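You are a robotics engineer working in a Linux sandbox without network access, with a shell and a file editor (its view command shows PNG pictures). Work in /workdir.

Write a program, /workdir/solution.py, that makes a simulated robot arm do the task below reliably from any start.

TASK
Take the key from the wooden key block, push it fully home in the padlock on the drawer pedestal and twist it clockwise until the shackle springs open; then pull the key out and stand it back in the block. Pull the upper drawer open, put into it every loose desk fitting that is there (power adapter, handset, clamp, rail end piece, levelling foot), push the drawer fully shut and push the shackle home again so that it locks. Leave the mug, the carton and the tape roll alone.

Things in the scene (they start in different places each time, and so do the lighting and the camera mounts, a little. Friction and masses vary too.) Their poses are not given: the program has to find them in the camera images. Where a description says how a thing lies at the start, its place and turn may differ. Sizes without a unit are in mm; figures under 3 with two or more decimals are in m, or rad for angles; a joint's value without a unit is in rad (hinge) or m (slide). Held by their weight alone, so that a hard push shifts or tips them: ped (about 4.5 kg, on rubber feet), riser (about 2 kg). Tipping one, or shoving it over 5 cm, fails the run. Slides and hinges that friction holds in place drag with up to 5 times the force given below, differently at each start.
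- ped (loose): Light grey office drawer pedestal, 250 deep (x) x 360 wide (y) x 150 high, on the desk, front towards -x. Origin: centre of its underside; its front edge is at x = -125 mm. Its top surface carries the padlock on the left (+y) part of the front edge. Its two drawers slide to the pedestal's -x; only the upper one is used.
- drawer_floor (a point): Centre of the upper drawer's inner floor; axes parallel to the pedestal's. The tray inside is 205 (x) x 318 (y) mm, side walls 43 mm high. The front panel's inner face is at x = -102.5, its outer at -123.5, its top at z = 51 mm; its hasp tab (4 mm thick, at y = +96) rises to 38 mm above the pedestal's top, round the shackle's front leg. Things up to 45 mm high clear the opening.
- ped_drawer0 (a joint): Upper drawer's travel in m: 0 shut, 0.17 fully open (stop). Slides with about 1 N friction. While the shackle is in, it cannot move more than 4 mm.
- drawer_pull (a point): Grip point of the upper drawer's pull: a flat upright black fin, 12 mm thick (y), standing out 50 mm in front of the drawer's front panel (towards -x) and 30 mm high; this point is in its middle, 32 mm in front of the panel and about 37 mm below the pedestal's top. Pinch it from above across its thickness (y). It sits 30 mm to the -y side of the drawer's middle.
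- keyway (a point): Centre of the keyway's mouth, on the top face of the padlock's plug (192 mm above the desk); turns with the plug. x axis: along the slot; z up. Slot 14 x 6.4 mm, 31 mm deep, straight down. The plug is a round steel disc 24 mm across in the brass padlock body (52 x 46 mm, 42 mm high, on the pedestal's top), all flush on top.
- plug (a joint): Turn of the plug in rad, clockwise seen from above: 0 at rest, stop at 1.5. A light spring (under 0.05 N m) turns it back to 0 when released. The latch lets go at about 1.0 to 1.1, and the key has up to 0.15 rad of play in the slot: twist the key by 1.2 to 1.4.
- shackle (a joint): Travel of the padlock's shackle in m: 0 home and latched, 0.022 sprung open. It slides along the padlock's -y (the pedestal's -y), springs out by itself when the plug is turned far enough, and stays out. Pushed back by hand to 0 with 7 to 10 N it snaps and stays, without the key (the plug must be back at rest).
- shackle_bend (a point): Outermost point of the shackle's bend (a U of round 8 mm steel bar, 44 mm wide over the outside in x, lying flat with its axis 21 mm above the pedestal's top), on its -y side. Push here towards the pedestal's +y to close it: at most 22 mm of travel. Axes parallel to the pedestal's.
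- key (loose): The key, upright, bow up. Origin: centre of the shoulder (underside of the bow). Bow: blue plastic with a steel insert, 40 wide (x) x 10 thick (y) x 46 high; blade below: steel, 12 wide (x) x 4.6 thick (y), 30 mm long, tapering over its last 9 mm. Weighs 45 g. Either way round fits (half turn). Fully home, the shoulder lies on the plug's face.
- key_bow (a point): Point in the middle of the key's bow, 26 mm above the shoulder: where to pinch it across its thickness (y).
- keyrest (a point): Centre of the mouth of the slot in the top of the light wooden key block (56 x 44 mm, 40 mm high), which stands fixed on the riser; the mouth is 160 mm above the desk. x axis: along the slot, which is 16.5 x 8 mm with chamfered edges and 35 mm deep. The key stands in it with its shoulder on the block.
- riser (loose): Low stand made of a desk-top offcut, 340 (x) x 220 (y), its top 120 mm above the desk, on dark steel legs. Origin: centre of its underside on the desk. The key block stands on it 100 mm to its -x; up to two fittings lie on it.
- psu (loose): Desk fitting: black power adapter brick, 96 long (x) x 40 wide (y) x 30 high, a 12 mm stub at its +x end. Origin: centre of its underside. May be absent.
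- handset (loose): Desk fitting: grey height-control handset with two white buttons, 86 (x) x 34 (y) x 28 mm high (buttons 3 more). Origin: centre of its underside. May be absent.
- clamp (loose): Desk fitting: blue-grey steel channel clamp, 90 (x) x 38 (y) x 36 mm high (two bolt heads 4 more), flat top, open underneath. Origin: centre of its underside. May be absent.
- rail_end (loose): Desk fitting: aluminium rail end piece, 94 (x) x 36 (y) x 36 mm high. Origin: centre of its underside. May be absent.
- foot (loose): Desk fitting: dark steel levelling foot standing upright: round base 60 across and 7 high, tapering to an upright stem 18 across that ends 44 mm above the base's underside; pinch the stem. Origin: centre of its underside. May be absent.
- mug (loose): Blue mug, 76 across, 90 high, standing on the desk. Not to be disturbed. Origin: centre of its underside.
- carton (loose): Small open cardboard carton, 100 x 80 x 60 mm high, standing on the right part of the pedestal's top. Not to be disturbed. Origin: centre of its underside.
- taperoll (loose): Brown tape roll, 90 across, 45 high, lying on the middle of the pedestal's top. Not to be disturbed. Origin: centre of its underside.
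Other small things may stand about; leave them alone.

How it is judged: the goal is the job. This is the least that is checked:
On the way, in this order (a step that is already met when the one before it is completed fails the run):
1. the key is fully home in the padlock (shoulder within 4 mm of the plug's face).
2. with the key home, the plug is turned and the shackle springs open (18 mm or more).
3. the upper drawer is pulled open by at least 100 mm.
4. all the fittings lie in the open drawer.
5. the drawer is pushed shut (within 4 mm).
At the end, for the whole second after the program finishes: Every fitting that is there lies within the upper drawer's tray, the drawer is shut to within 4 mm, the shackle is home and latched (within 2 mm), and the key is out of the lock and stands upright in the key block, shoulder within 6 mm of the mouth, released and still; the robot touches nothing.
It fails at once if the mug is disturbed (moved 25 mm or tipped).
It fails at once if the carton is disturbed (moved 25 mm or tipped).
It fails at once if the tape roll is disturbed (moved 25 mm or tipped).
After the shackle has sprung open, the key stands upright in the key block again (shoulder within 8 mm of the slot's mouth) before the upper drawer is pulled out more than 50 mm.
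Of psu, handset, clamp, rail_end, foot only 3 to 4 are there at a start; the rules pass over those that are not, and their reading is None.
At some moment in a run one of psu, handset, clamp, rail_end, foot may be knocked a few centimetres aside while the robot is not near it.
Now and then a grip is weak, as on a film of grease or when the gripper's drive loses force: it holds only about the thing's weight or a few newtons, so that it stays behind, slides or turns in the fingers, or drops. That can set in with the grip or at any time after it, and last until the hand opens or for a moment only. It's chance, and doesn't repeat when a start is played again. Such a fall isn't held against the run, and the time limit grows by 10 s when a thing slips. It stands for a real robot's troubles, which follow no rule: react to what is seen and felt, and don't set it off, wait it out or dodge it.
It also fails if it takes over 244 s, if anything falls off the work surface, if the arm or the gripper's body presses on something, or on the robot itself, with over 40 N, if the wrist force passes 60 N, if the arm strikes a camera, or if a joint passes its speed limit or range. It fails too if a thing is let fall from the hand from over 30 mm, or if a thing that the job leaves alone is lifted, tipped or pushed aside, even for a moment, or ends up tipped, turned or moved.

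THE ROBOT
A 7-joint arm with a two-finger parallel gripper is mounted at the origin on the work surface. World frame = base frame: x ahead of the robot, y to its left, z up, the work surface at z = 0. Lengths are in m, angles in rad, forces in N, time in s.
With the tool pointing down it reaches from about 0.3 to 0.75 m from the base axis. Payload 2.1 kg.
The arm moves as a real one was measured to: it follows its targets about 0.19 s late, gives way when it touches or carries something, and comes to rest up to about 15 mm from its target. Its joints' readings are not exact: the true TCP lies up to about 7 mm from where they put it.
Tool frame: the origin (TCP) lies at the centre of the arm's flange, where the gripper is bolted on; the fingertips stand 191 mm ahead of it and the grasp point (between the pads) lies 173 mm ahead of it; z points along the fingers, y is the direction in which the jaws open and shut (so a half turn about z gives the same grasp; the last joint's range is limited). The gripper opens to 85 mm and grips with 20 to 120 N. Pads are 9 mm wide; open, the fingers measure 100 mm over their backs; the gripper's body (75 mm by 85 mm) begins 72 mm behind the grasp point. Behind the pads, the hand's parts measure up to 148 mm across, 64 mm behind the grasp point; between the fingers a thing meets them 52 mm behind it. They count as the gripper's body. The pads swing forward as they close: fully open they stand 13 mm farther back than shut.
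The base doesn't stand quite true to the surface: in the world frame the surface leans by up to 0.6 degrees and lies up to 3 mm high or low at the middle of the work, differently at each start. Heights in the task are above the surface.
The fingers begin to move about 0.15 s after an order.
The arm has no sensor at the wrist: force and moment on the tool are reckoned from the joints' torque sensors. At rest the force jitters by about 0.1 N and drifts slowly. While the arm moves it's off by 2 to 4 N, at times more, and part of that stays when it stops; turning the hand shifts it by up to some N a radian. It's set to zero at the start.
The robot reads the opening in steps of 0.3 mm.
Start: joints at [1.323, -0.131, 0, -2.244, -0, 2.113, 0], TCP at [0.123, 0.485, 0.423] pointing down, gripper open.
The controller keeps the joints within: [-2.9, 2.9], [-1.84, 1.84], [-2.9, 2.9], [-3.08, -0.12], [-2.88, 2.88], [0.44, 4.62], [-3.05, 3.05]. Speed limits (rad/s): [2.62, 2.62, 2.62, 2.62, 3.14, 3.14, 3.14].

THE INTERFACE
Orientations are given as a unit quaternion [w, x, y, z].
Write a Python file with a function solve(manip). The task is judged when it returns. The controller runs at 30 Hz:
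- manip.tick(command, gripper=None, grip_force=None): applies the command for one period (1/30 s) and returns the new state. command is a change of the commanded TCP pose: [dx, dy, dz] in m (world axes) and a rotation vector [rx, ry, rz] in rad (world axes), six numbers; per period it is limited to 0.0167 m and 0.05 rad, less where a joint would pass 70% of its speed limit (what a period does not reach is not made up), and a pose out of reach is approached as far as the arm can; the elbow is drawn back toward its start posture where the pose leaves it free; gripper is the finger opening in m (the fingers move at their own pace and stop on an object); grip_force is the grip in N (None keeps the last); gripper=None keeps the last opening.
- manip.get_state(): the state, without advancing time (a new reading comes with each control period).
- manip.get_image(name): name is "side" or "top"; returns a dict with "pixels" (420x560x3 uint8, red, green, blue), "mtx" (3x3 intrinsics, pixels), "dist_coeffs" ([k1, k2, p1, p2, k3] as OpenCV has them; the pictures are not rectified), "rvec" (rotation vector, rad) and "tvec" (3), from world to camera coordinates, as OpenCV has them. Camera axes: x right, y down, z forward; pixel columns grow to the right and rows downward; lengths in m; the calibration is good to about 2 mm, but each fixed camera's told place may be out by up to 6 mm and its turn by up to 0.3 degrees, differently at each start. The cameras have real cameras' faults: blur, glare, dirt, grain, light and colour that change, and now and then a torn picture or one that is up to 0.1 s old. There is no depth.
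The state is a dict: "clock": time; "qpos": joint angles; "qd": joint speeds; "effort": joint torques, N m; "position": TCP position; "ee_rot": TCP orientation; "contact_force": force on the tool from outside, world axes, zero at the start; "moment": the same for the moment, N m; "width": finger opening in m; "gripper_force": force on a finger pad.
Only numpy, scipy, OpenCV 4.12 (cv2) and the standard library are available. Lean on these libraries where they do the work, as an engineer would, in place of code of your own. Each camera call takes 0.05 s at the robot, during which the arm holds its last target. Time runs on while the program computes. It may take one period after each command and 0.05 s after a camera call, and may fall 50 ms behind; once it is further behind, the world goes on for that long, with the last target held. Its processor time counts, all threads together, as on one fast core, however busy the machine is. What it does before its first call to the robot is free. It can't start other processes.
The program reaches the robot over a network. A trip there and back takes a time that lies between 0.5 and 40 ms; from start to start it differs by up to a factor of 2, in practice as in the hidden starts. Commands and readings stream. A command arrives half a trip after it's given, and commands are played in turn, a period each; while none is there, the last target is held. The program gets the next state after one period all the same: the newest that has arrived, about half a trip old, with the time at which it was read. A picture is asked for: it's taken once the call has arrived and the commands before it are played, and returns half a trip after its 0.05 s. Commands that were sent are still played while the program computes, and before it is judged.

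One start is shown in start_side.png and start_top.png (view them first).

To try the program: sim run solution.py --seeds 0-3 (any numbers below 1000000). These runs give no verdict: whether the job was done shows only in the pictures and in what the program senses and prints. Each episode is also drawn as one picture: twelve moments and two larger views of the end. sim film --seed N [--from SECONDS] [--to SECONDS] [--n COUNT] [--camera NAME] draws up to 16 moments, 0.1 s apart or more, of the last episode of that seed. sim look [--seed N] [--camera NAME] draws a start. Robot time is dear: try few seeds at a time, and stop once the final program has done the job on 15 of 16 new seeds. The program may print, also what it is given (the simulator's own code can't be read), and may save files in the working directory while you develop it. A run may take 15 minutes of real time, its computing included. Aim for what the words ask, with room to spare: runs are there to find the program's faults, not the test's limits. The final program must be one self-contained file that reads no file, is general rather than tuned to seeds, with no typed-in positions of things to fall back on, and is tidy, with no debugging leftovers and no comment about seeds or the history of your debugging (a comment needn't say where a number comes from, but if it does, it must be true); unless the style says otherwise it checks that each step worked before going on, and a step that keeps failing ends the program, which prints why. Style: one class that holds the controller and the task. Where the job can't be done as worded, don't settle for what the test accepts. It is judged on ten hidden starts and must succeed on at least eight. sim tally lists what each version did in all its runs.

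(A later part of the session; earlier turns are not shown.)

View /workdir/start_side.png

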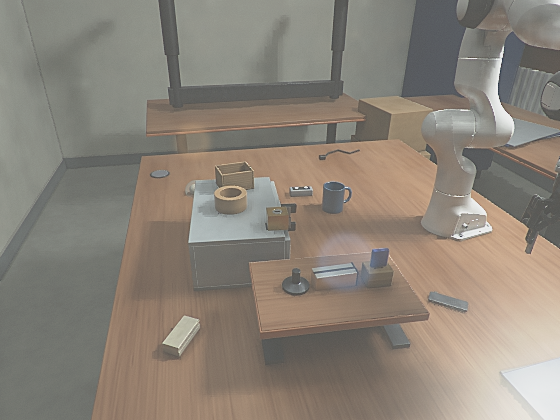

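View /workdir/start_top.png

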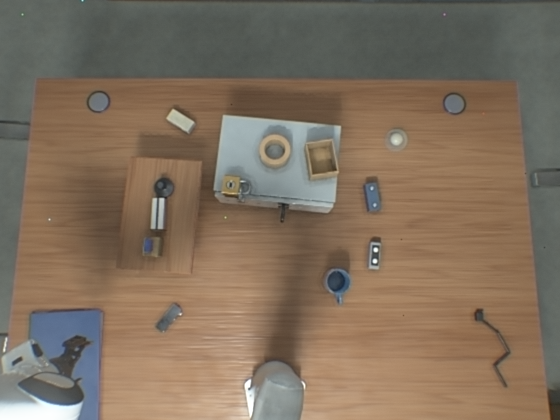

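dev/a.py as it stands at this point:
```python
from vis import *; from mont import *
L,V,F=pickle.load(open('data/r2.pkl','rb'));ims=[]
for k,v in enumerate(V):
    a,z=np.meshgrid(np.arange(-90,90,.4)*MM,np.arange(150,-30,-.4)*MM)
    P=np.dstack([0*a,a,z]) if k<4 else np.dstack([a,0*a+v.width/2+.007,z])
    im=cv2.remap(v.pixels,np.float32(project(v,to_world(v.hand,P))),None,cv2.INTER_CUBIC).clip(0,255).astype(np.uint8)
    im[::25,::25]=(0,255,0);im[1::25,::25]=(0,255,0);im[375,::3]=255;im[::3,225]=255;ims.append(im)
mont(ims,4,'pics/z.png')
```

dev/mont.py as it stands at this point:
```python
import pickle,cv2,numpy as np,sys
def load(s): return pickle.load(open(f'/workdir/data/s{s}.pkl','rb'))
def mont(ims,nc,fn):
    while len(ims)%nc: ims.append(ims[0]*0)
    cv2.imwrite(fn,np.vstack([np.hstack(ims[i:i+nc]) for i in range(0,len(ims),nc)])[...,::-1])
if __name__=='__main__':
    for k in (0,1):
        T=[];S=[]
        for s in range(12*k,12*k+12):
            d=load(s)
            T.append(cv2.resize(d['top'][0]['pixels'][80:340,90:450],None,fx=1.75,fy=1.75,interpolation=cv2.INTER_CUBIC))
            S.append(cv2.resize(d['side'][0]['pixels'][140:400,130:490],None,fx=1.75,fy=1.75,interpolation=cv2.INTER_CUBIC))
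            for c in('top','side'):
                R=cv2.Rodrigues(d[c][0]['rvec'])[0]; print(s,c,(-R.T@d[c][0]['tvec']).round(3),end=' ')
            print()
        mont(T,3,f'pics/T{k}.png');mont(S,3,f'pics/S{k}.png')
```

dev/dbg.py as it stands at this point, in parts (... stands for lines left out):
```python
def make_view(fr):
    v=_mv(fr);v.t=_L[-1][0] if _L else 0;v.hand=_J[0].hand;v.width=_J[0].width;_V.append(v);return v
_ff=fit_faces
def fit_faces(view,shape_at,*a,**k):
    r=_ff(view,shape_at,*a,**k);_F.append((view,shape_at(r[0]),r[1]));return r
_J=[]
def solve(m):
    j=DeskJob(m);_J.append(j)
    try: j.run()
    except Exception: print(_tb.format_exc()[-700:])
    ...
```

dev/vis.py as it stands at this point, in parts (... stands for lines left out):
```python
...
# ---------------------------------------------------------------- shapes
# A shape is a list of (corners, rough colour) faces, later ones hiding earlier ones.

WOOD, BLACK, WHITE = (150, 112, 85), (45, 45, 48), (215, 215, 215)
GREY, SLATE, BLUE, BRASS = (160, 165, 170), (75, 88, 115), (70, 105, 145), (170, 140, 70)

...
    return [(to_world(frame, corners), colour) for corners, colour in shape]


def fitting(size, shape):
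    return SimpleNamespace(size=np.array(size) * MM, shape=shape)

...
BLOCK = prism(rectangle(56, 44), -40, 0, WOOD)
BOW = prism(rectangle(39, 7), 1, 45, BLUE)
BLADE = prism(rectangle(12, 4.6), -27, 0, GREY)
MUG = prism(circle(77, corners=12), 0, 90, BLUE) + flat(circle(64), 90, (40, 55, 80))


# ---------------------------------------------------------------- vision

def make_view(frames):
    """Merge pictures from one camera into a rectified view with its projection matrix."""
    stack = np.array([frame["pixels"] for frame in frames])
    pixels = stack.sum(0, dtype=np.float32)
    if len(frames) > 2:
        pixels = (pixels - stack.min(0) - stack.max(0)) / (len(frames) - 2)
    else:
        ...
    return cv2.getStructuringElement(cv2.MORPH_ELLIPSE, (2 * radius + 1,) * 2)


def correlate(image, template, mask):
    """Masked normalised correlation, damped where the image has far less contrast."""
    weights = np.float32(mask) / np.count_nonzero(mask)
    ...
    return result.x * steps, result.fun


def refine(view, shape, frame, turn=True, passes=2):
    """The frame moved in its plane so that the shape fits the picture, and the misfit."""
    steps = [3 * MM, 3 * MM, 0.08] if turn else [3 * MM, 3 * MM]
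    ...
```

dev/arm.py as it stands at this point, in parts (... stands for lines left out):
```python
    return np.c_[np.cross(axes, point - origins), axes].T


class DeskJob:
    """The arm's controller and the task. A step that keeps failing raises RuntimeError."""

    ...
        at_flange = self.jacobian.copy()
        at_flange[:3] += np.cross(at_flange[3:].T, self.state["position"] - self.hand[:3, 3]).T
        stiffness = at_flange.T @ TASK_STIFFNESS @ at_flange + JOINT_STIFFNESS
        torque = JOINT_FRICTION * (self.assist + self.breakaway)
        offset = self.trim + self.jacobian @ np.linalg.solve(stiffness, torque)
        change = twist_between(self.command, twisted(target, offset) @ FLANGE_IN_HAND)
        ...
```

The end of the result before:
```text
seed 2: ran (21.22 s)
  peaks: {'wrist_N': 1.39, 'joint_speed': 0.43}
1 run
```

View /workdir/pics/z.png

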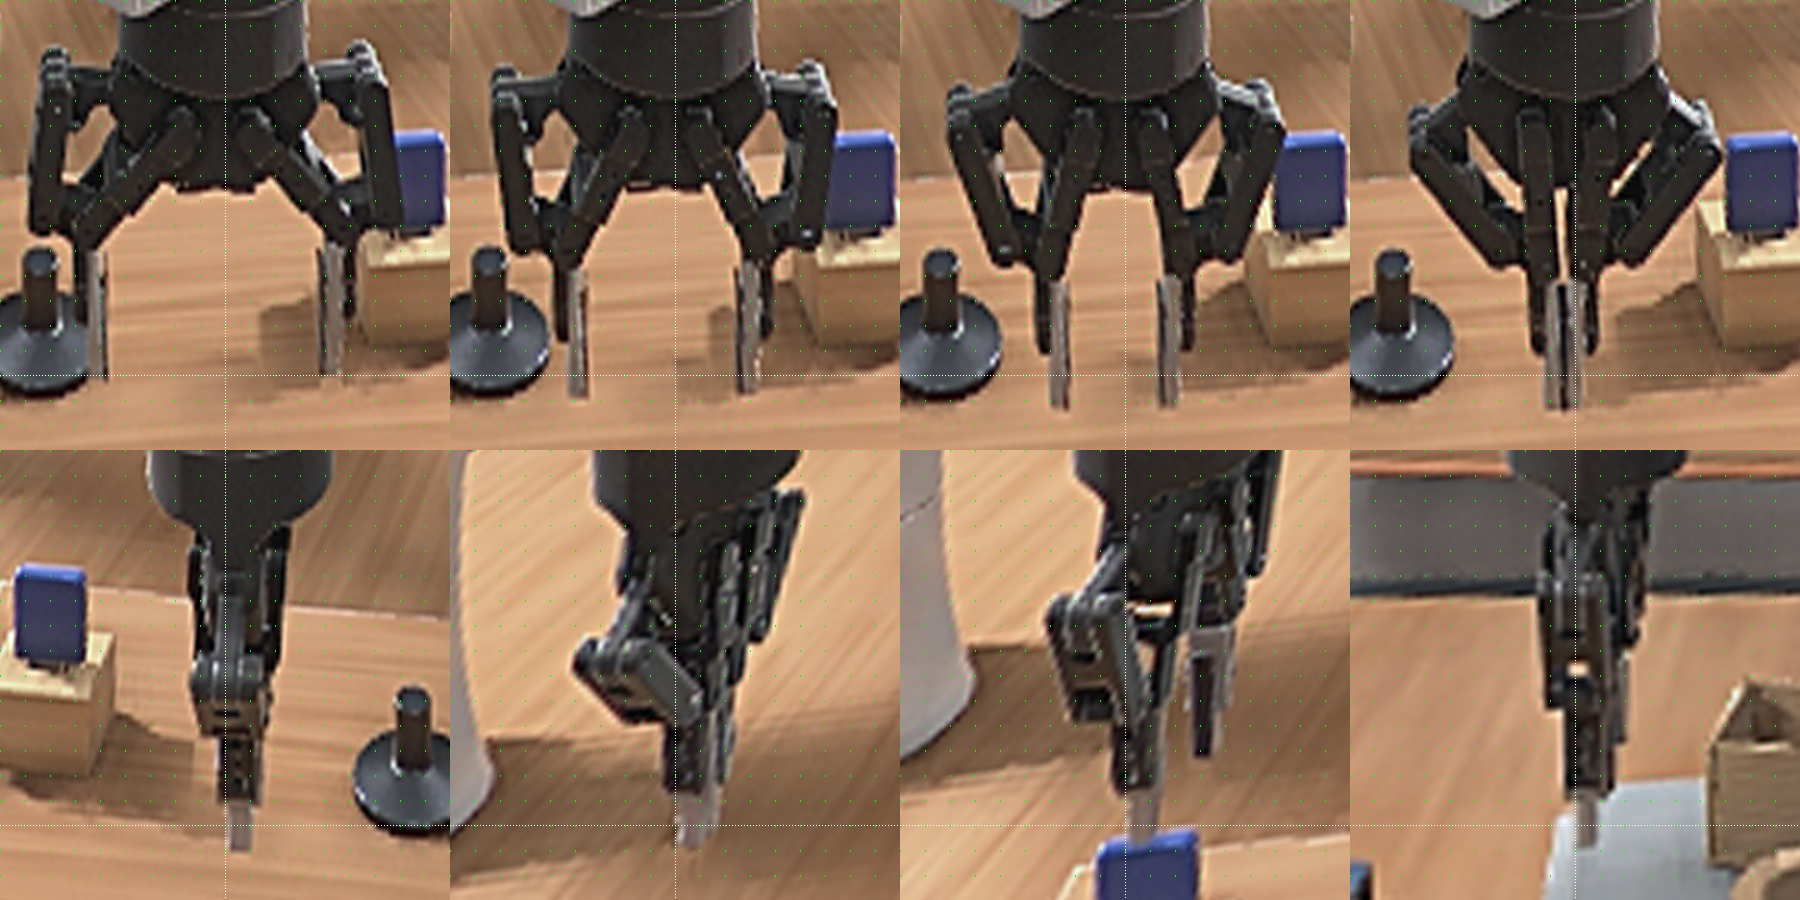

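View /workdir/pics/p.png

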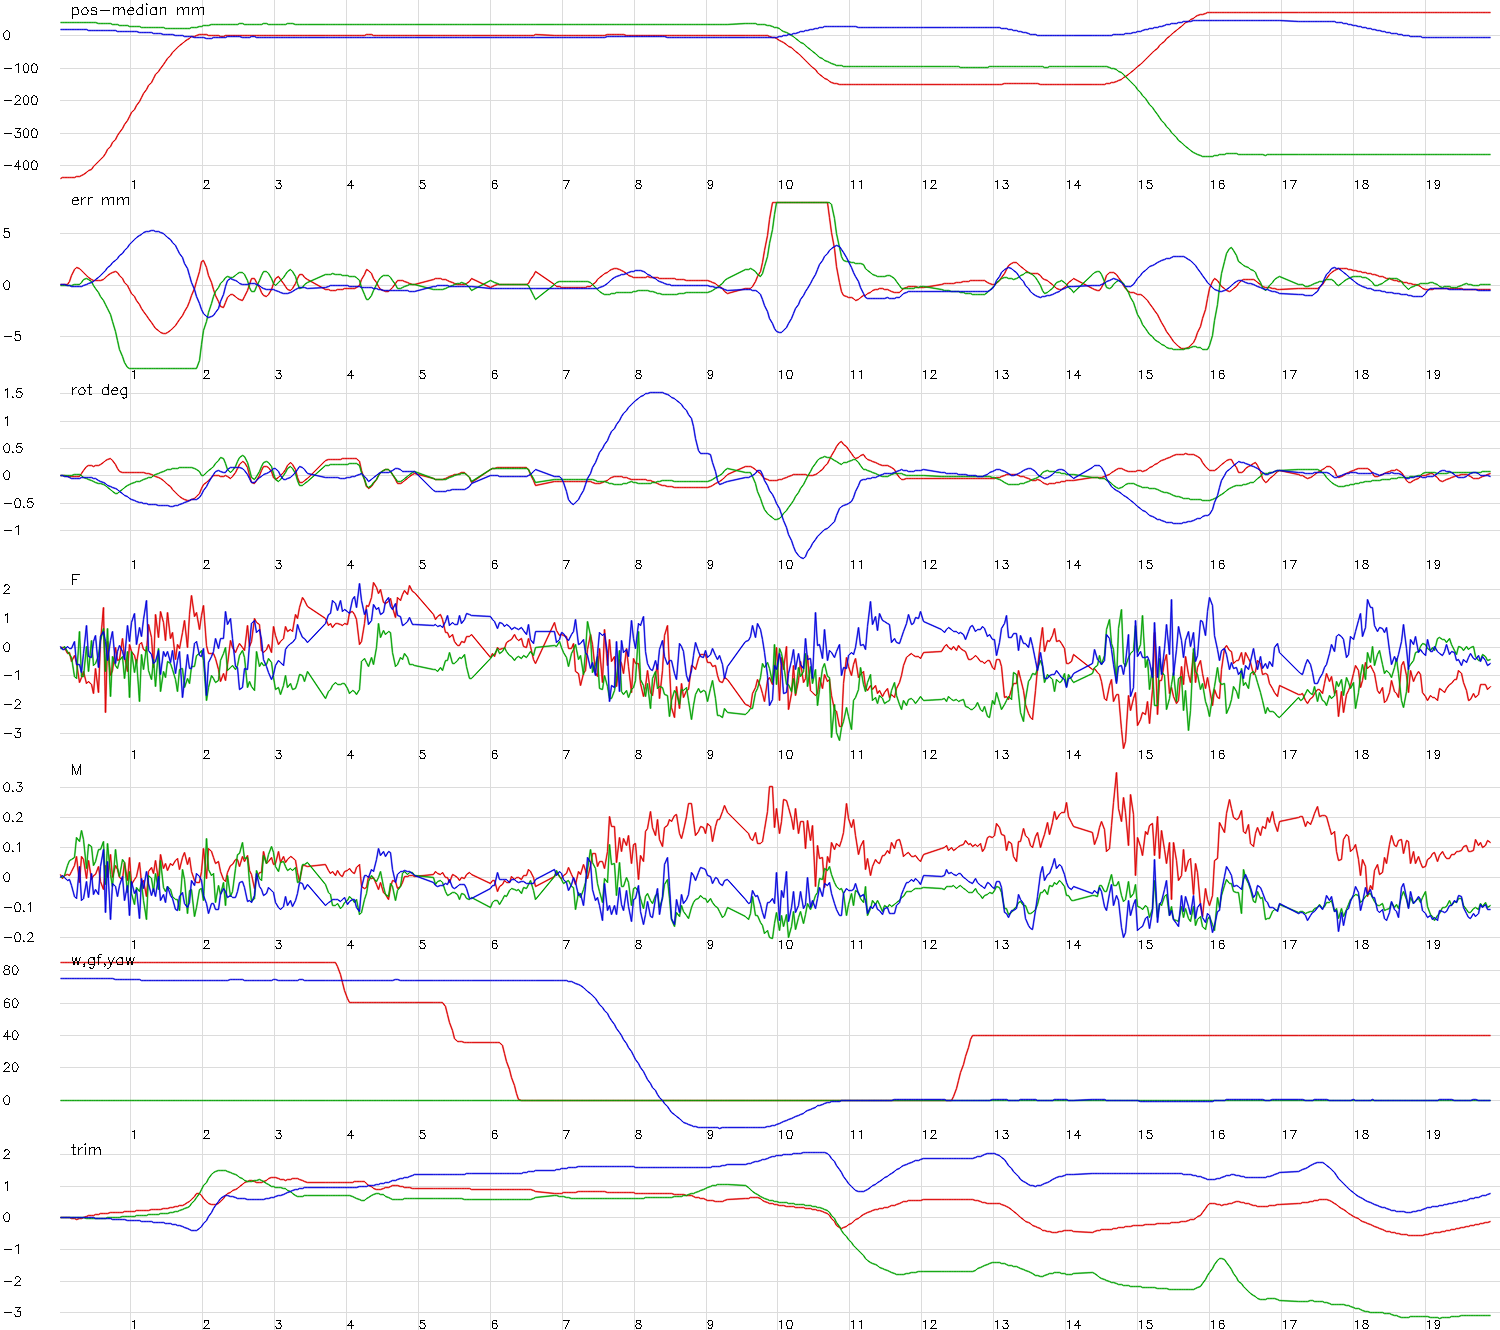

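```bash
cd /workdir; python3 - <<'E'
s=open('dev/vis.py').read()
a=s.index('def fit_faces');b=s.index('def refine')
s=s[:a]+'''def fit_faces(view, shape_at, steps, guesses=None, window=None, backdrop=None, margin=3):
    """Parameters for which shape_at(parameters) best explains the picture, and the misfit.

    Each face, and each sector of the background, may take any colour, so the light does not
    matter. `window` is a shape that bounds the pixels used, and `backdrop` is the picture
    without the thing. The misfit is the share of the pixels' variance left unexplained.
    """
    fine = 5
    steps = np.asarray(steps, float)
    guesses = np.array([0 * steps] if guesses is None else guesses)
    outline = project(view, corners_of(window or shape_at(guesses[0])))
    low = np.floor(outline.min(0)).astype(int) - margin - 2
    size = np.ceil(outline.max(0)).astype(int) + margin + 3 - low
    rows, columns = np.nonzero(silhouette(size[::-1], outline - low, margin))

    def sample(pixels):
        return cv2.getRectSubPix(pixels, size, low + (size - 1) / 2)[rows, columns].astype(float)

    colours = sample(view.pixels)
    if backdrop is None:
        behind = colours.mean(0, keepdims=True)
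    else:
        gain = np.median((view.pixels[::8, ::8] + 5) / (backdrop[::8, ::8] + 5), axis=(0, 1))
        behind = sample(backdrop) * gain
    # Shadows change brightness more than hue, so brightness is given less weight.
    colours, behind = (rgb - 0.6 * rgb.mean(1, keepdims=True) for rgb in (colours, behind))
    variance = np.sum((colours - behind) ** 2) + 1
    bearing = np.arctan2(rows - rows.mean(), columns - columns.mean())
    sectors = np.exp(6 * np.cos(bearing[:, None] - np.arange(8) * np.pi / 4))
    sectors /= sectors.sum(1, keepdims=True)

    def coverage(parameters):
        labels = np.zeros(size[::-1] * fine, np.uint8)
        count = 1
        for corners, colour in shape_at(parameters):
            polygon = np.int32(((project(view, corners) - low + 0.5) * fine - 0.5) * 16)
            if cv2.contourArea(polygon, oriented=True) < 0:
                count += colour != LINKAGE
                cv2.fillConvexPoly(labels, polygon, 1 if colour == LINKAGE else count, shift=4)
        layers = [cv2.resize(cv2.compare(labels, label + 1, cv2.CMP_EQ), size,
                             interpolation=cv2.INTER_AREA) for label in range(count)]
        return np.atleast_3d(cv2.GaussianBlur(np.float32(cv2.merge(layers)) / 255, (5, 5), 0.6))

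    def misfit(scaled):
        faces = coverage(scaled * steps)[rows, columns]
        uncovered = 1 - faces.sum(1, keepdims=True)
        basis, wanted = np.c_[faces, sectors * uncovered], colours - uncovered * behind
        gram = basis.T @ basis + 0.05 * np.eye(basis.shape[1])
        return np.sum((wanted - basis @ np.linalg.solve(gram, basis.T @ wanted)) ** 2) / variance

    start = min(guesses / steps, key=misfit)
    simplex = start + np.vstack([np.full(len(steps), -0.3), np.eye(len(steps))])
    result = minimize(misfit, start, method="Nelder-Mead", options=dict(
        initial_simplex=simplex, xatol=0.08, fatol=1e-3, maxfev=45 * len(steps)))
    return result.x * steps, result.fun


'''+s[b:]
s=s.replace('''def correlate(''','''def silhouette(image_shape, pixels, margin):
    mask = np.zeros(image_shape, np.uint8)
    cv2.fillConvexPoly(mask, cv2.convexHull(np.int32(pixels.round())), 1)
    return cv2.dilate(mask, disc(margin))


def correlate(''')
s=s.replace('''def fitting(size''','''def corners_of(shape):
    return np.vstack([corners for corners, _ in shape])


def tip_setback(opening):
    return 13 * MM * (max(opening, 0) / 0.085) ** 2.7


def hand_shape(opening):
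    """The parts of the hand behind a held thing, and those before it, as seen from +y."""
    gap, tip = opening / MM / 2, tip_setback(opening) / MM
    pad = prism(rectangle(9, 7, 0, gap + 3.5), tip, tip + 50, GREY)
    back = prism(rectangle(15, 7, 0, gap + 10.5), tip + 20, tip + 58, LINKAGE)
    profile = np.array([[tip + 55, gap + 4], [112, 8], [122, 56], [106, 64], [tip + 57, gap + 29]])
    link = placed(prism(profile, -14, 14, LINKAGE), pose(pitch=-np.pi / 2))
    body = prism(rectangle(36, 50), 75, 115, LINKAGE) + prism(circle(80, corners=8), 115, 180, LINKAGE)
    return placed(link + back + pad, pose(yaw=np.pi)), pad + back + link + body


def fitting(size''')
s=s.replace("WOOD, BLACK, WHITE = (150, 112, 85), (45, 45, 48), (215, 215, 215)","WOOD, BLACK, WHITE, LINKAGE = (150, 112, 85), (45, 45, 48), (215, 215, 215), (40, 40, 40)")
s=s.replace('''MUG = prism(circle(77, corners=12), 0, 90, BLUE) + flat(circle(64), 90, (40, 55, 80))
''','''MUG = prism(circle(77, corners=12), 0, 90, BLUE) + flat(circle(64), 90, (40, 55, 80))

# Heights above the desk, and places in the pedestal's frame with the drawer shut.
RISER_TOP, KEYREST_TOP, PEDESTAL_TOP, TRAY_FLOOR = 0.120, 0.160, 0.150, 0.092
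KEYWAY = np.array([-0.093, 0.124, 0.192])
PULL = np.array([-0.157, -0.030, 0.113])
SHACKLE_BEND = np.array([-0.093, 0.066, 0.171])
FRONT, TRAY_FRONT, SHACKLE_TRAVEL, BLADE_LENGTH = -0.125, -0.104, 0.022, 0.030
WORK_AREA = np.array([[0.22, -0.60], [0.82, 0.62]])
''')
s+='''

# ---------------------------------------------------------------- clearances

def box_distance(frame, low, high, points):
    """Signed distance of points from a box given in a frame."""
    local = to_local(frame, points)
    beyond = np.maximum(low - local, local - high)
    return np.linalg.norm(beyond.clip(0), axis=-1) + beyond.max(-1).clip(None, 0)


def level_distance(frame, points):
    return np.linalg.norm(points[..., :2] - frame[:2, 3], axis=-1)


def edge_points(shape):
    points = [np.linspace(corners, np.roll(corners, 1, 0), 4).reshape(-1, 3) for corners, _ in shape]
    return np.unique(np.vstack(points).round(4), axis=0)
'''
open('dev/vis.py','w').write(s)
s=open('dev/arm.py').read()
s=s.replace("(self.assist + self.breakaway)","(0.9 * self.assist + self.breakaway)")
open('dev/arm.py','w').write(s)
E
cat > dev/task.py <<'E'

    def pinch(self, thickness, grip_force):
        """Close slowly, giving way along the jaws; True if they stop on something."""
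        self.grip_force = grip_force
        jaws = self.hand[:3, 1]
        widths = deque(maxlen=7)
        for tick in range(90):
            self.opening = max(self.opening - 1.5 * MM, 0)
            drift = (self.hand - self.target)[:3, 3] @ jaws
            self.targets.append(shifted(self.target, 0.3 * drift * jaws))
            self.step(self.target, stiff=False)
            widths.append(self.width)
            if tick > 12 and np.ptp(widths) < 0.4 * MM:
                break
        self.opening = 0
        self.hold(0.2, stiff=False)
        self.stay()
        self.say(f"DBG pinch {self.width*1e3:.1f} {self.state['gripper_force']:.0f}")
        return 0.65 * thickness < self.width < 1.2 * thickness + 3 * MM

    def rise(self, height=TRAVEL_HEIGHT):
        if self.target[2, 3] < height - 3 * MM:
            self.move(shifted(self.target, (height - self.target[2, 3]) * Z))

    def travel(self, goal, height=TRAVEL_HEIGHT):
        """Go up, then across to above a hand pose."""
        self.rise(height)
        if not self.move(shifted(goal, max(height - goal[2, 3], 0) * Z)):
            raise RuntimeError("the arm met something while travelling")

    # ------------------------------------------------------------ looking

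    def look(self, camera, count=3):
        view = make_view([self.manip.get_image(camera) for _ in range(count)])
        self.read(self.manip.get_state())
        return view

    def overview(self):
        """A top view with the arm drawn back."""
        self.travel(LOOKOUT)
        self.hold(0.2)
        return self.look("top", 4)

    def survey(self):
        """Find the pedestal, the padlock, the key, the mug and the fittings."""
        top, side = self.look("top", 6), self.look("side", 6)
        score, ped = search(top, PEDESTAL, WORK_AREA + [0.25, 0], 0, np.arange(-10, 11) * 0.05,
                            cell=8 * MM)
        if score < 0.35:
            raise RuntimeError("the pedestal is not in view")
        self.ped_seen, _ = refine(top, PEDESTAL, ped)
        lock_top, _ = refine(top, PADLOCK, self.ped_seen @ pose(KEYWAY), turn=False)
        self.lock = self.new_slot(side, PADLOCK, lock_top, turn=False)

        blue = [cv2.GaussianBlur(blueness(plan_view(view, WORK_AREA, KEYREST_TOP + 0.025, 3 * MM)),
                                 (0, 0), blur) for view, blur in ((top, 3), (side, 6))]
        peak = WORK_AREA[0] + np.array(cv2.minMaxLoc(blue[0] * blue[1])[3]) * 3 * MM
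        rest_top, _ = refine(top, BLOCK + BOW, pose([*peak, KEYREST_TOP]))
        self.rest = self.new_slot(side, BLOCK + BOW, rest_top, turn=True)
        self.riser_seen = self.rest.frame @ pose([0.1, 0, -KEYREST_TOP])

        key = silhouette(side.pixels.shape[:2], project(side, corners_of(placed(BOW, self.rest.side))), 2)
        self.backdrop = np.float32(cv2.inpaint(np.uint8(side.pixels), key, 3, cv2.INPAINT_TELEA))
        self.side = side

        _, self.mug_seen = search(top, MUG, WORK_AREA, 0, [0], allowed=self.on_open_desk)
        ring = to_world(self.mug_seen, flat(circle(112, corners=36), 65, BLUE)[0][0])
        colours = cv2.remap(cv2.blur(top.pixels, (3, 3)), np.float32(project(top, ring[None])),
                            None, cv2.INTER_LINEAR)
        self.handle_seen = pose(ring[tone_and_warmth(colours)[1].argmin()])
        self.pending = list(self.find_fittings(top, FITTINGS, SURE_MATCH))
        self.say("fittings seen: " + ", ".join(self.pending))

    @staticmethod
    def new_slot(side, shape, seen_from_top, turn):
        """A slot for the key: its mouth as each camera has it, and in the arm's coordinates."""
        grid = list(product(np.arange(-3, 4) * 6 * MM, np.arange(-3, 4) * 10 * MM))
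        offset, _ = fit_faces(side, lambda xy: placed(shape, shifted(seen_from_top, [*xy, 0])),
                              [3 * MM, 5 * MM], grid, placed(shape, seen_from_top), margin=9)
        seen, _ = refine(side, shape, shifted(seen_from_top, [*offset, 0]), turn)
        return SimpleNamespace(top=seen_from_top, side=seen,
                               frame=pose(seen_from_top[:3, 3], yaw_of(seen)))

    def on_riser(self, places, margin=0.0):
        return box_distance(self.riser_seen, [-0.17, -0.11, -1], [0.17, 0.11, 1], places) < margin

    def on_open_desk(self, places):
        front = FRONT - self.drawer_travel
        return ((box_distance(self.ped_seen, [front, -0.18, -1], [0.19, 0.18, 1], places) > 0.025)
                & (box_distance(self.ped_seen, [front - 0.05, -0.04, -1], [0, -0.02, 1], places) > 0.03)
                & ~self.on_riser(places, 0.02) & (np.linalg.norm(places, axis=-1) < 0.8))

    def find_fittings(self, top, names, threshold):
        """Poses, as the top camera has them, of the named fittings on the desk or the riser."""
        def on_desk(places):
            hidden = self.on_riser(places + (top.eye - places) * RISER_TOP / top.eye[2])
            by_arm = (places[..., 0] < 0.4) & (abs(places[..., 1] - 0.05) < 0.22)
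            return (self.on_open_desk(places) & ~hidden & ~by_arm & (places[..., 0] > 0.28)
                    & (level_distance(self.mug_seen, places) > 0.06))

        riser_area = around(self.riser_seen, 0.2)
        matches = []
        for name in names:
            boxy = name != "foot"
            yaws = np.arange(-9, 9) * np.pi / 18 if boxy else [0]
            for area, base, allowed in ((WORK_AREA, 0, on_desk), (riser_area, RISER_TOP, self.beside_block)):
                matches.append((*search(top, FITTINGS[name].shape, area, base, yaws, boxy, allowed), name))
        found = {}
        for score, frame, name in sorted(matches, key=lambda match: -match[0]):
            taken = any(level_distance(other, frame[:3, 3]) < 0.036 for other in found.values())
            if not taken and name not in found: print(f"DBG {name} {score:.2f} {(frame[:3,3]*1e3).round()}", end=" ")
            if score > threshold and name not in found and not taken:
                found[name], _ = refine(top, FITTINGS[name].shape, frame, name != "foot", passes=1)
        return found

    def beside_block(self, places):
        return self.on_riser(places) & (level_distance(self.rest.top, places) > 0.04)

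    def from_top(self, seen):
        """A pose seen by the top camera, corrected by its error at the nearer key slot."""
        slot = min(self.lock, self.rest, key=lambda slot: level_distance(slot.top, seen[:3, 3]))
        if self.on_riser(seen[:3, 3]):
            slot = self.rest
        return shifted(seen, (slot.frame - slot.top)[:3, 3])

    def from_side(self, seen, frame):
        """The frame moved in its x-z plane to where the side camera saw it."""
        spot = along_ray(self.side, seen[:3, 3], frame[:3, 3] + self.side_error, frame[:3, 1])
        return pose(spot - self.side_error, yaw_of(frame))

    def sight_hand(self, backdrop, held=()):
        """Measure how far from its own reading the side camera sees the hand."""
        self.hold(0.2, stiff=False)
        view = self.look("side")
        far, near = hand_shape(self.width)
        shape = placed(far + list(held) + near, self.hand)
        plane = self.hand[:3, [0, 2]]
        error = self.side_error @ plane
        grid = error + np.array(list(product([-10 * MM, 0, 10 * MM], repeat=2)))
        for height, guesses, margin in ((90, grid, 10), (28, None, 4)):
            window = prism(rectangle(16, self.width / MM + 20), 0, height, GREY)
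            error, _ = fit_faces(
                view, lambda xz: [(corners + plane @ xz, colour) for corners, colour in shape],
                [3 * MM, 3 * MM], [error] if guesses is None else guesses,
                placed(window, shifted(self.hand, plane @ error)), backdrop, margin)
            print("DBG hand", error*1e3, round(_,2), end=" ")
        self.side_error = plane @ error
        return view

    def sight_key(self, shape=BOW + BLADE):
        """Measure how the key sits in the fingers."""
        self.hold(0.2, stiff=False)
        view = self.look("side")
        hand = shifted(self.hand, self.side_error)

        def held(x, z, tilt):
            return pose([x, 0, z + BOW_CENTRE], pitch=tilt) @ pose([0, 0, -BOW_CENTRE])

        def shape_at(parameters):
            return far + placed(shape, hand @ held(*parameters)) + near

        far, near = (placed(part, hand) for part in hand_shape(self.width))
        x, _, z = to_world(self.key, BOW_CENTRE * Z) - BOW_CENTRE * Z
        guesses = list(product([x], z + np.arange(-4, 5) * 7 * MM, np.arange(-3, 4) * 0.25))
        window = placed(prism(rectangle(60, 10), -50, 50, GREY), hand)
        steps = [3 * MM, 3 * MM, 0.08]
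        best, _ = fit_faces(view, shape_at, steps, guesses, window, self.backdrop)
        best, misfit = fit_faces(view, shape_at, steps, [best], placed(shape, hand @ held(*best)),
                                 self.backdrop)
        self.key = held(*best)
        self.say(f"DBG key {best*[1e3,1e3,57.3]} {misfit:.2f} w {self.width*1e3:.1f}")

    def shackle_travel(self, top):
        """How far the shackle stands out, from the contrast of its bend with the pedestal."""
        return 0.022 if not hasattr(self,"ped") else 0

    # ------------------------------------------------------------ the key

    def holds_key(self):
        return 7 * MM < self.width < 14 * MM

    def key_height(self, slot):
        return to_local(slot.frame, (self.hand @ self.key)[:3, 3])[2]

    def approach_key(self):
        self.opening = 0.05
        self.travel(self.rest.frame)
        self.settle(2 * MM)
        self.sight_hand(self.side.pixels)
        self.rest.frame = self.from_side(self.rest.side, self.rest.frame)
        self.rest.frame[2, 3] = (self.rest.frame[2, 3] + KEYREST_TOP) / 2

    def grip_key(self, slot):
        """Pinch the key where it stands in a slot."""
        self.set_opening(0.05)
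        grip = slot.frame @ pose([0, 0, KEY_GRIP])
        if self.target[2, 3] > grip[2, 3] + 0.04:
            self.move(shifted(grip, 0.045 * Z))
        if not self.move(grip, 0.05, touch=5):
            self.move(shifted(self.target, 5 * MM * Z))
        self.settle()
        if not self.pinch(0.010, 80):
            raise RuntimeError("the key is not where it should stand")
        self.key = pose([0, 0, -KEY_GRIP])

    def draw_key(self, slot):
        """Pull the pinched key out of a slot, gripping it anew if it slips."""
        for _ in range(ATTEMPTS):
            self.stay()
            seated = self.target
            self.move(shifted(seated, 0.016 * Z), 0.04)
            self.sight_key(BOW)
            if self.holds_key() and abs(self.key[2, 3] + KEY_GRIP) < 8 * MM:
                self.move(shifted(seated, 0.05 * Z), 0.06)
                self.hold(0.2)
                if self.holds_key():
                    return
            self.say("the key slipped in the fingers; gripping it again")
            self.grip_key(slot)
        raise RuntimeError("the key does not come out of its slot")

    def carry_key(self, goal):
        """Bring the key to a pose by way of the travel height, and see how it is held."""
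        self.travel(goal @ np.linalg.inv(self.key), KEY_TRAVEL_HEIGHT)
        self.move(goal, tool=self.key)
        self.settle(2 * MM)
        if not self.holds_key():
            raise RuntimeError("the key was dropped")
        self.sight_key()

    def feel_padlock(self):
        """Touch the padlock's side with the blade: the side camera cannot tell this distance."""
        lock = self.lock
        lock.frame = self.from_side(lock.side, shifted(lock.top, (self.rest.frame - self.rest.top)[:3, 3]))
        flank = 0.023 + 0.0023
        for _ in range(ATTEMPTS):
            self.carry_key(lock.frame @ pose([0, flank + 0.014, BLADE_LENGTH + 0.012]))
            clear = self.move(lock.frame @ pose([0, flank + 0.014, 0.012]), 0.04, self.key, touch=5)
            self.settle(2 * MM)
            touched = clear and not self.move(lock.frame @ pose([0, flank - 0.02, 0.012]), 0.015, self.key, touch=3.5)
            miss = to_local(lock.frame, to_world(self.hand @ self.key, -0.012 * Z))[1] - flank
            self.move(self.target @ pose([0, 0.006, 0]))
            self.move(shifted(self.target, 0.03 * Z))
            self.say(f"DBG feel {clear} {touched} {miss*1e3:.1f}")
            lock.frame = self.from_side(lock.side, lock.frame @ pose([0, miss, 0]))
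            if touched:
                return
        raise RuntimeError("the padlock cannot be felt where it was seen")

    def seat_key(self, slot):
        """Push the key home in a slot, trying to either side if its tip misses."""
        for aside in np.array([0, 2, -2, 4, -4, 0, 6, -6]) * MM:
            mouth = slot.frame @ pose([0, aside, 0])
            hover = mouth @ pose([0, 0, BLADE_LENGTH + 0.007])
            self.move(hover, 0.1, self.key)
            self.settle(2 * MM)
            if not self.holds_key():
                raise RuntimeError("the key was dropped")
            self.sight_key()
            self.move(hover, 0.1, self.key)
            self.settle(0.6 * MM)
            self.move(shifted(mouth, -0.008 * Z), 0.02, self.key, touch=4)
            self.say(f"DBG seat {to_local(slot.frame, (self.hand @ self.key)[:3, 3])*1e3} {self.force()}")
            if 2 * MM < self.key_height(slot) < BLADE_LENGTH - 3 * MM:
                self.move(shifted(self.target, -(self.key_height(slot) + 0.025) * Z), 0.025,
                          touch=9, stiff=False)
                self.say(f"DBG seat2 {to_local(slot.frame, (self.hand @ self.key)[:3, 3])*1e3} {self.force()}")
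            if self.key_height(slot) < 4 * MM:
                self.sight_key(BOW)
                self.say(f"DBG seen height {self.key_height(slot)*1e3:.1f}")
                if self.key_height(slot) < 3.5 * MM:
                    return
            self.say("the key did not go home; trying again")
            self.move(shifted(self.target, (BLADE_LENGTH + 0.007 - self.key_height(slot)) * Z), 0.05)
        raise RuntimeError("the key does not go into its slot")

    def note_key_place(self, slot):
        """Correct a slot's distance from the side camera by where the key stands in it."""
        aside = to_local(slot.frame, (self.hand @ self.key)[:3, 3])[1]
        slot.frame = self.from_side(slot.side, slot.frame @ pose([0, aside, 0]))
        self.say(f"DBG slot aside {aside*1e3:.1f} vs top {(slot.frame-slot.top)[:3,3]*1e3}")

    def twist_key(self):
        home = shifted(self.hand @ self.key, -3 * MM * Z)
        self.move(twisted(home, np.r_[0, 0, 0, -1.35 * Z]), tool=self.key, stiff=False)
        self.hold(0.4, stiff=False)
        self.move(home, tool=self.key, stiff=False)
        self.hold(0.3, stiff=False)

    def unlock(self):
        self.approach_key()
        self.grip_key(self.rest)
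        self.note_key_place(self.rest)
        self.draw_key(self.rest)
        self.feel_padlock()
        above = pose([0, 0, BLADE_LENGTH + 0.012])
        for _ in range(ATTEMPTS):
            self.seat_key(self.lock)
            self.note_key_place(self.lock)
            self.twist_key()
            self.draw_key(self.lock)
            self.travel(self.rest.frame @ np.linalg.inv(self.key), KEY_TRAVEL_HEIGHT)
            if self.shackle_travel(self.look("top", 4)) > SHACKLE_TRAVEL / 2:
                self.say("the shackle is open")
                return
            self.say("the shackle is still shut; trying again")
            self.carry_key(self.lock.frame @ above)
        raise RuntimeError("the padlock does not open")

    def return_key(self):
        self.seat_key(self.rest)
        self.set_opening(0.04)
        self.rise()
        self.say("the key is back in its block")

    # ------------------------------------------------------------ the drawer

    def open_drawer(self):
        self.ped = self.lock.frame @ pose(-KEYWAY)
        wanted = 0.16
        for seen, radius in ((self.mug_seen, 0.055), (self.handle_seen, 0.03)):
            x, y, _ = to_local(self.ped_seen, seen[:3, 3])
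            if abs(y) < 0.18 + radius:
                wanted = np.clip(FRONT - x - radius, 0.13, wanted)
        for _ in range(ATTEMPTS):
            grip = self.ped @ pose(PULL - [self.drawer_travel, 0, 0.012])
            self.opening = 0.045
            self.travel(grip)
            self.move(shifted(grip, 0.04 * Z))
            self.move(grip, 0.05, touch=5)
            self.settle(2 * MM)
            if self.pinch(0.012, 60):
                start = self.target
                self.move(shifted(start, (self.drawer_travel - wanted) * self.ped[:3, 0]), 0.08)
                self.settle(3 * MM, 0.8)
                self.drawer_travel += (start - self.hand)[:3, 3] @ self.ped[:3, 0]
                self.stay()
            self.set_opening(0.045)
            top = self.overview()
            self.say(f"the drawer is open by {self.drawer_travel / MM:.0f} mm")
            if self.drawer_travel > wanted - 0.012:
                return top
        raise RuntimeError("the drawer does not open")

    def push(self, start, stroke, speed, force):
        """Push with shut fingers from a place in the pedestal's frame; returns where they stop."""
        self.opening = 0
        begin = self.ped @ pose(start)
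        self.travel(begin)
        self.move(shifted(begin, 0.035 * Z))
        self.move(begin, 0.05, touch=5)
        self.settle(1.5 * MM)
        self.move(begin @ pose(stroke), speed, touch=force)
        reached = to_local(self.ped, self.hand[:3, 3])
        self.say(f"DBG push {reached*1e3} {self.force()}")
        self.move(self.target @ pose(-0.012 * stroke / np.linalg.norm(stroke)))
        return reached

    def shut_drawer(self):
        self.push([FRONT - self.drawer_travel - 0.025, 0.015, 0.125], (self.drawer_travel + 0.04) * X, 0.05, 10)
        self.drawer_travel = 0
        self.say("the drawer is shut")

    def latch_shackle(self):
        start = SHACKLE_BEND - [0, SHACKLE_TRAVEL + 0.022, 0.010]
        for force in (13, 16, 19):
            self.push(start, 0.07 * Y, 0.02, force)
            if self.shackle_travel(self.overview()) < SHACKLE_TRAVEL / 2:
                self.say("the shackle is latched")
                return
        raise RuntimeError("the shackle does not latch")

    # ------------------------------------------------------------ the fittings

    def clearance(self, points, others):
        """Least distance of each set of points from what the hand must not touch."""
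        front = FRONT - self.drawer_travel
        boxes = [(self.ped_seen, [FRONT, -0.18, 0], [0.125, 0.18, PEDESTAL_TOP]),
                 (self.ped_seen, [front, -0.168, 0.08], [0, 0.168, 0.14]),
                 (self.ped_seen, [front, -0.18, 0.075], [front + 0.021, 0.18, PEDESTAL_TOP]),
                 (self.ped_seen, [-0.065, -0.2, PEDESTAL_TOP], [0.125, 0.07, 0.215]),
                 (self.riser_seen, [-0.17, -0.11, 0], [0.17, 0.11, RISER_TOP - 0.015]),
                 (self.rest.top, [-0.028, -0.022, -0.04], [0.028, 0.022, 0.046])]
        for name, frame in others.items():
            size = FITTINGS[name].size
            boxes.append((frame, size * [-0.5, -0.5, 0], size * [0.5, 0.5, 1]))
        distances = [box_distance(*box, points) for box in boxes]
        for frame, radius, height in ((self.mug_seen, 0.042, 0.094), (self.handle_seen, 0.018, 0.082)):
            distances.append(np.maximum(level_distance(frame, points) - radius, points[..., 2] - height))
        return np.min(distances, axis=(0, -1))

    def plan_grip(self, name, found, opening):
        """The most central, upright grip with room around it: (place along, yaw, pitch, roll)."""
        if name == "foot":
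            options = np.array(list(product([0], [0, -0.4, 0.4, -0.8, 0.8, -1.3, 1.3], [0], [0])))
        else:
            options = np.array(list(product([0, -0.01, 0.01, -0.02, 0.02], [0],
                                            [0, -0.2, 0.2, -0.4, 0.4], [0, -0.1, 0.1, -0.2, 0.2, -0.3, 0.3])))
        hand = edge_points(sum(hand_shape(opening), []))
        height = FOOT_GRIP if name == "foot" else BOX_GRIP
        points = np.array([to_world(found[name] @ pose([along, 0, height], *turn), hand)
                           for along, *turn in options])
        room = self.clearance(points, {key: found[key] for key in found if key != name})
        best = np.argmax(room.clip(None, 0.014) - abs(options) @ [0.2, 0.003, 0.01, 0.025])
        self.say(f"DBG plan {name} {options[best]*[1e3,57,57,57]} room {room[0]*1e3:.0f} -> {room[best]*1e3:.0f}")
        return options[best]

    def pick(self, name, found):
        """Pinch a fitting; returns its pose in the hand, or None."""
        is_foot = name == "foot"
        thickness = 0.018 if is_foot else FITTINGS[name].size[1]
        self.opening = thickness + 0.028
        along, yaw, pitch, roll = self.plan_grip(name, found, self.opening)
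        place = [along, 0, FOOT_GRIP if is_foot else BOX_GRIP]
        thing = self.from_top(found[name])
        grip = thing @ pose(place, yaw, pitch, roll)
        over = grip @ pose([0, 0, 0.05])
        self.travel(over)
        if not self.move(over):
            return None
        self.settle(3 * MM)
        if is_foot:
            if not self.move(grip, 0.04, touch=5):
                return None
            self.settle()
        else:
            self.move(grip @ pose([0, 0, -0.025]), 0.04, touch=4)
            landing = self.hand[2, 3] + tip_setback(self.width) - thing[2, 3] - abs(roll) * 0.04
            self.say(f"DBG landing {landing*1e3:.1f}")
            if landing > 0.014:
                return None
            self.move(shifted(grip, (landing + abs(roll) * 0.025) * Z))
            self.settle(2 * MM, 0.6)
        if not self.pinch(thickness, 60):
            return None
        self.say(f"DBG grip off {to_local(grip,self.hand[:3,3])*1e3}")
        self.move(shifted(self.target, 0.05 * grip[:3, 2]))
        return np.linalg.inv(pose(place, pitch=pitch))

    def put_down(self, name, held, berth):
        """Carry the held fitting to a berth in the tray; False if it is lost on the way."""
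        gripped = self.width
        x = TRAY_FRONT - self.drawer_travel / 2 - 0.003
        goal = self.ped @ pose([x, berth, TRAY_FLOOR])
        self.rise()
        if self.width < gripped / 2:
            return False
        self.travel(goal @ np.linalg.inv(held))
        self.settle(5 * MM, 0.5)
        if self.width < gripped / 2:
            return False
        self.move(shifted(goal, 0.03 * Z), 0.12, held)
        self.move(shifted(goal, -0.02 * Z), 0.035, held, touch=4)
        self.say(f"DBG put {to_local(goal,(self.hand@held)[:3,3])*1e3} w {self.width*1e3:.1f}")
        kept = self.width > gripped / 2
        self.move(shifted(self.target, 1 * MM * Z))
        self.set_opening(gripped + 0.016)
        self.move(self.target @ pose([0, 0, 0.05]))
        return kept

    def stow_fittings(self, top):
        berths = [-0.111, -0.037, 0.037, 0.111]
        for _ in range(12):
            found = self.find_fittings(top, self.pending, LIKELY_MATCH)
            if not found:
                return
            name = next(iter(found))
            berth = max(berths) if found[name][1, 3] > self.ped_seen[1, 3] else min(berths)
            held = self.pick(name, found)
            if held is None:
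                self.say(f"no hold on the {name}; looking again")
                self.set_opening(max(self.opening, min(self.width + 0.02, 0.085)))
            elif self.put_down(name, held, berth):
                self.say(f"the {name} is in the drawer")
                self.pending.remove(name)
                berths.remove(berth)
            else:
                self.say(f"the {name} slipped from the fingers")
            top = self.overview()

    def run(self):
        self.survey()
        self.unlock()
        self.return_key()
        self.stow_fittings(self.open_drawer())
        self.shut_drawer()
        self.latch_shackle()


def solve(manip):
    cv2.setNumThreads(1)
    job = DeskJob(manip)
    try:
        job.run()
    except RuntimeError as reason:
        job.say(f"stopping: {reason}")
E
python3 - <<'E'
s=open('/workdir/dev/arm.py').read()
s=s.replace('''class DeskJob''','''# ---------------------------------------------------------------- the job

ATTEMPTS = 4
TRAVEL_HEIGHT, KEY_TRAVEL_HEIGHT = 0.240, 0.250
LOOKOUT = pose([0.30, 0.03, 0.27])
# Fingertip heights above the key's shoulder and above the fittings' undersides.
KEY_GRIP, BOX_GRIP, FOOT_GRIP = 0.009, 0.005, 0.019
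BOW_CENTRE = 0.023
SURE_MATCH, LIKELY_MATCH = 0.66, 0.55


class DeskJob''')
s=s.replace("0.085, 60\n","0.085, 60\n        self.side_error = np.zeros(3)\n        self.drawer_travel = 0.0\n")
open('/workdir/dev/arm.py','w').write(s)
E
sed -i 's/    j=DeskJob(m)/    cv2.setNumThreads(1);j=DeskJob(m)/' dev/dbg.py
cat dev/vis.py dev/arm.py dev/task.py > dev/main.py
cat > dev/sv.py <<'E'
from main import *; from mont import *; import time
cv2.setNumThreads(1);np.set_printoptions(precision=1,suppress=True,linewidth=200)
class M:
    def __init__(s,d):s.d=d;s.i=0
    def get_state(s):return s.d['state']
    def get_image(s,c):s.i+=1;return s.d[c][s.i%5]
for s in range(int(sys.argv[1]),int(sys.argv[2])):
    j=DeskJob(M(load(s)));t=time.process_time();print(s,end=' ');j.survey()
    print('    ',to_local(j.ped_seen,j.lock.top[:3,3])*1e3,j.mug_seen[:2,3]*1e3,(j.handle_seen-j.mug_seen)[:2,3]*1e3,(j.lock.side-j.lock.top)[:2,3]*1e3,(j.rest.side-j.rest.top)[:2,3]*1e3,round(time.process_time()-t,1))
E
OMP_NUM_THREADS=1 python3 dev/sv.py 0 24 | sed 's/DBG//g'
```

```text
0  rail_end 0.90 [478. 352. 120.]  foot 0.85 [772. -12.   0.]  psu 0.83 [ 535. -330.    0.]  handset 0.82 [ 433. -327.    0.] [  0.0 s] fittings seen: rail_end, foot, psu, handset
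     [-96.  105.3 192. ] [ 313. -210.] [ 9.7 55.1] [12.3  0.1] [-6.1 -7.2] 3.0
1  rail_end 0.74 [506. 371. 120.]  handset 0.73 [ 496. -315.    0.]  psu 0.71 [ 586. -297.    0.]  foot 0.64 [590. 377. 120.] [  0.0 s] fittings seen: rail_end, handset, psu
     [-96.2 122.6 192. ] [ 313. -243.] [ 48.5 -28. ] [ 6.3 -3.8] [  9.5 -10.7] 2.6
2  foot 0.88 [600. 343. 120.]  clamp 0.87 [ 388. -312.    0.]  handset 0.85 [ 616. -366.    0.] [  0.0 s] fittings seen: foot, clamp, handset
     [-96.1 143.3 192. ] [ 358. -201.] [ 0. 56.] [20.4  9.2] [5.2 4.9] 2.6
3  clamp 0.82 [ 466. -348.    0.]  rail_end 0.79 [479. 422. 120.]  foot 0.78 [563. 425. 120.]  psu 0.76 [ 571. -339.    0.] [  0.0 s] fittings seen: clamp, rail_end, foot, psu
     [-93.7 123.8 192. ] [ 310. -189.] [-52.6  19.2] [-8.4  2.4] [2.  8.8] 2.5
4  foot 0.88 [628. 321. 120.]  psu 0.88 [ 601. -354.    0.]  clamp 0.86 [ 466. -390.    0.] [  0.0 s] fittings seen: foot, psu, clamp
     [-96.5 126.6 192. ] [ 319. -174.] [-56.   0.] [33.6 46. ] [5.8 0.1] 2.8
5  foot 0.87 [596. 339. 120.]  clamp 0.81 [ 502. -318.    0.]  psu 0.74 [ 589. -357.    0.] [  0.0 s] fittings seen: foot, clamp, psu
     [-99.5 125.  192. ] [ 361. -264.] [-55.1  -9.7] [ 22.4 -49.6] [-0.2 -6.5] 2.7
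6  clamp 0.87 [ 508. -339.    0.]  handset 0.80 [ 592. -285.    0.]  rail_end 0.79 [460. 424. 120.]  foot 0.75 [544. 442. 120.] [  0.0 s] fittings seen: clamp, handset, rail_end, foot
     [-98.7 126.7 192. ] [ 364. -180.] [ 9.7 55.1] [ 1.1 -0.9] [0.  0.1] 2.8
7  clamp 0.86 [ 469. -369.    0.]  foot 0.81 [781. -42.   0.]  rail_end 0.80 [562. 345. 120.]  handset 0.70 [ 562. -360.    0.] [  0.0 s] fittings seen: clamp, foot, rail_end, handset
     [-96.1 106.8 192. ] [ 316. -228.] [19.2 52.6] [11.1 23.3] [ 1.9 -4.6] 2.9
8  psu 0.86 [ 517. -408.    0.]  rail_end 0.83 [459. 370. 120.]  foot 0.78 [543. 373. 120.] [  0.0 s] fittings seen: psu, rail_end, foot
     [-100.1  126.3  192. ] [ 310. -219.] [36.  42.9] [-2.  -5.5] [-3.8 -6.1] 2.6
9  rail_end 0.90 [487. 430. 120.]  clamp 0.82 [ 385. -381.    0.]  handset 0.76 [ 487. -378.    0.] [  0.0 s] fittings seen: rail_end, clamp, handset
     [-99.9 123.  192. ] [ 325. -204.] [ 48.5 -28. ] [ 3.6 20.5] [3.1 9.4] 2.6
10  handset 0.85 [ 565. -303.    0.]  rail_end 0.82 [510. 355. 120.]  foot 0.77 [591. 364. 120.] [  0.0 s] fittings seen: handset, rail_end, foot
     [-99.7 124.9 192. ] [ 337. -234.] [56.  0.] [1.8 7.7] [-2.4  0.6] 2.7
11  handset 0.81 [ 403. -420.    0.]  rail_end 0.77 [442. 417. 120.]  foot 0.76 [529. 435. 120.] [  0.0 s] fittings seen: handset, rail_end, foot
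     [-100.7  124.1  192. ] [ 328. -270.] [55.1 -9.7] [14.9 -0.7] [15.7  2.4] 2.8
12  rail_end 0.88 [457. 356. 120.]  clamp 0.87 [ 583. -303.    0.]  foot 0.79 [778.  18.   0.]  handset 0.79 [ 466. -357.    0.] [  0.0 s] fittings seen: rail_end, clamp, foot, handset
     [-95.9 129.8 192. ] [ 340. -267.] [  0. -56.] [ 24.1 -18.2] [ 3.4 -4.4] 2.7
13  rail_end 0.86 [509. 409. 120.]  psu 0.84 [ 487. -294.    0.]  handset 0.77 [ 583. -303.    0.]  foot 0.76 [596. 385. 120.] [  0.0 s] fittings seen: rail_end, psu, handset, foot
     [-91.  125.8 192. ] [ 355. -270.] [42.9 36. ] [-13.5  -7.2] [ -9.5 -15.2] 2.6
14  psu 0.90 [ 634. -306.    0.]  clamp 0.85 [ 466. -354.    0.]  foot 0.84 [523. 409. 120.] [  0.0 s] fittings seen: psu, clamp, foot
     [-101.1  124.1  192. ] [ 376. -171.] [ 28.  -48.5] [ 7.7 -5.3] [11.9 -1.5] 2.7
15  clamp 0.88 [ 559. -315.    0.]  rail_end 0.82 [515. 375. 120.]  psu 0.79 [ 475. -351.    0.]  foot 0.71 [608. 369. 120.] [  0.0 s] fittings seen: clamp, rail_end, psu, foot
     [-99. 123. 192.] [ 352. -216.] [55.1 -9.7] [0.2 6.2] [-1.2  1.9] 2.9
16  clamp 0.85 [ 493. -402.    0.]  foot 0.79 [577. 377. 120.]  handset 0.75 [ 589. -393.    0.]  psu 0.43 [547. 368. 120.] [  0.0 s] fittings seen: clamp, foot, handset
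     [-100.1  125.   192. ] [ 337. -276.] [-36.  -42.9] [ 6.9 -7.6] [ 6.9 -3. ] 2.9
17  rail_end 0.90 [501. 345. 120.]  foot 0.88 [588. 321. 120.]  clamp 0.80 [ 478. -384.    0.]  handset 0.72 [ 382. -363.    0.] [  0.0 s] fittings seen: rail_end, foot, clamp, handset
     [-96.6 125.7 192. ] [ 358. -210.] [-9.7 55.1] [27. -3.] [  2.3 -16.3] 3.0
18  handset 0.87 [ 574. -330.    0.]  foot 0.79 [576. 397. 120.]  rail_end 0.79 [495. 379. 120.] [  0.0 s] fittings seen: handset, foot, rail_end
     [-101.2  122.6  192. ] [ 358. -252.] [ 28.  -48.5] [1.5 5.3] [2.6 5.5] 2.8
19  clamp 0.84 [ 502. -402.    0.]  foot 0.82 [588. 389. 120.]  rail_end 0.79 [504. 395. 120.] [  0.0 s] fittings seen: clamp, foot, rail_end
     [-101.8  123.2  192. ] [ 313. -204.] [19.2 52.6] [ 5.3 -9. ] [ 3.8 -6.6] 2.8
20  clamp 0.85 [ 589. -375.    0.]  foot 0.82 [568. 339. 120.]  rail_end 0.77 [478. 330. 120.] [  0.0 s] fittings seen: clamp, foot, rail_end
     [-102.5  125.5  192. ] [ 301. -213.] [-55.1   9.7] [ 6.3 -0.2] [10.1  5.7] 2.9
21  foot 0.87 [585. 340. 120.]  clamp 0.86 [ 553. -348.    0.]  rail_end 0.83 [498. 328. 120.] [  0.0 s] fittings seen: foot, clamp, rail_end
     [-101.8  124.   192. ] [ 358. -201.] [  9.7 -55.1] [-5.9  1.8] [-5.7 -4.2] 2.9
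22  rail_end 0.85 [524. 378. 120.]  foot 0.80 [608. 372. 120.]  clamp 0.80 [ 544. -339.    0.]  handset 0.69 [ 451. -354.    0.] [  0.0 s] fittings seen: rail_end, foot, clamp, handset
     [-101.7  132.8  192. ] [220. 300.] [-36.   42.9] [-32.9   9.7] [1.2 0.5] 2.9
23  foot 0.86 [564. 402. 120.]  clamp 0.86 [ 547. -384.    0.]  rail_end 0.80 [474. 393. 120.] [  0.0 s] fittings seen: foot, clamp, rail_end
     [-101.1  125.4  192. ] [ 346. -252.] [ 42.9 -36. ] [-0.1 -1.4] [-0.4 -1.9] 2.8
```

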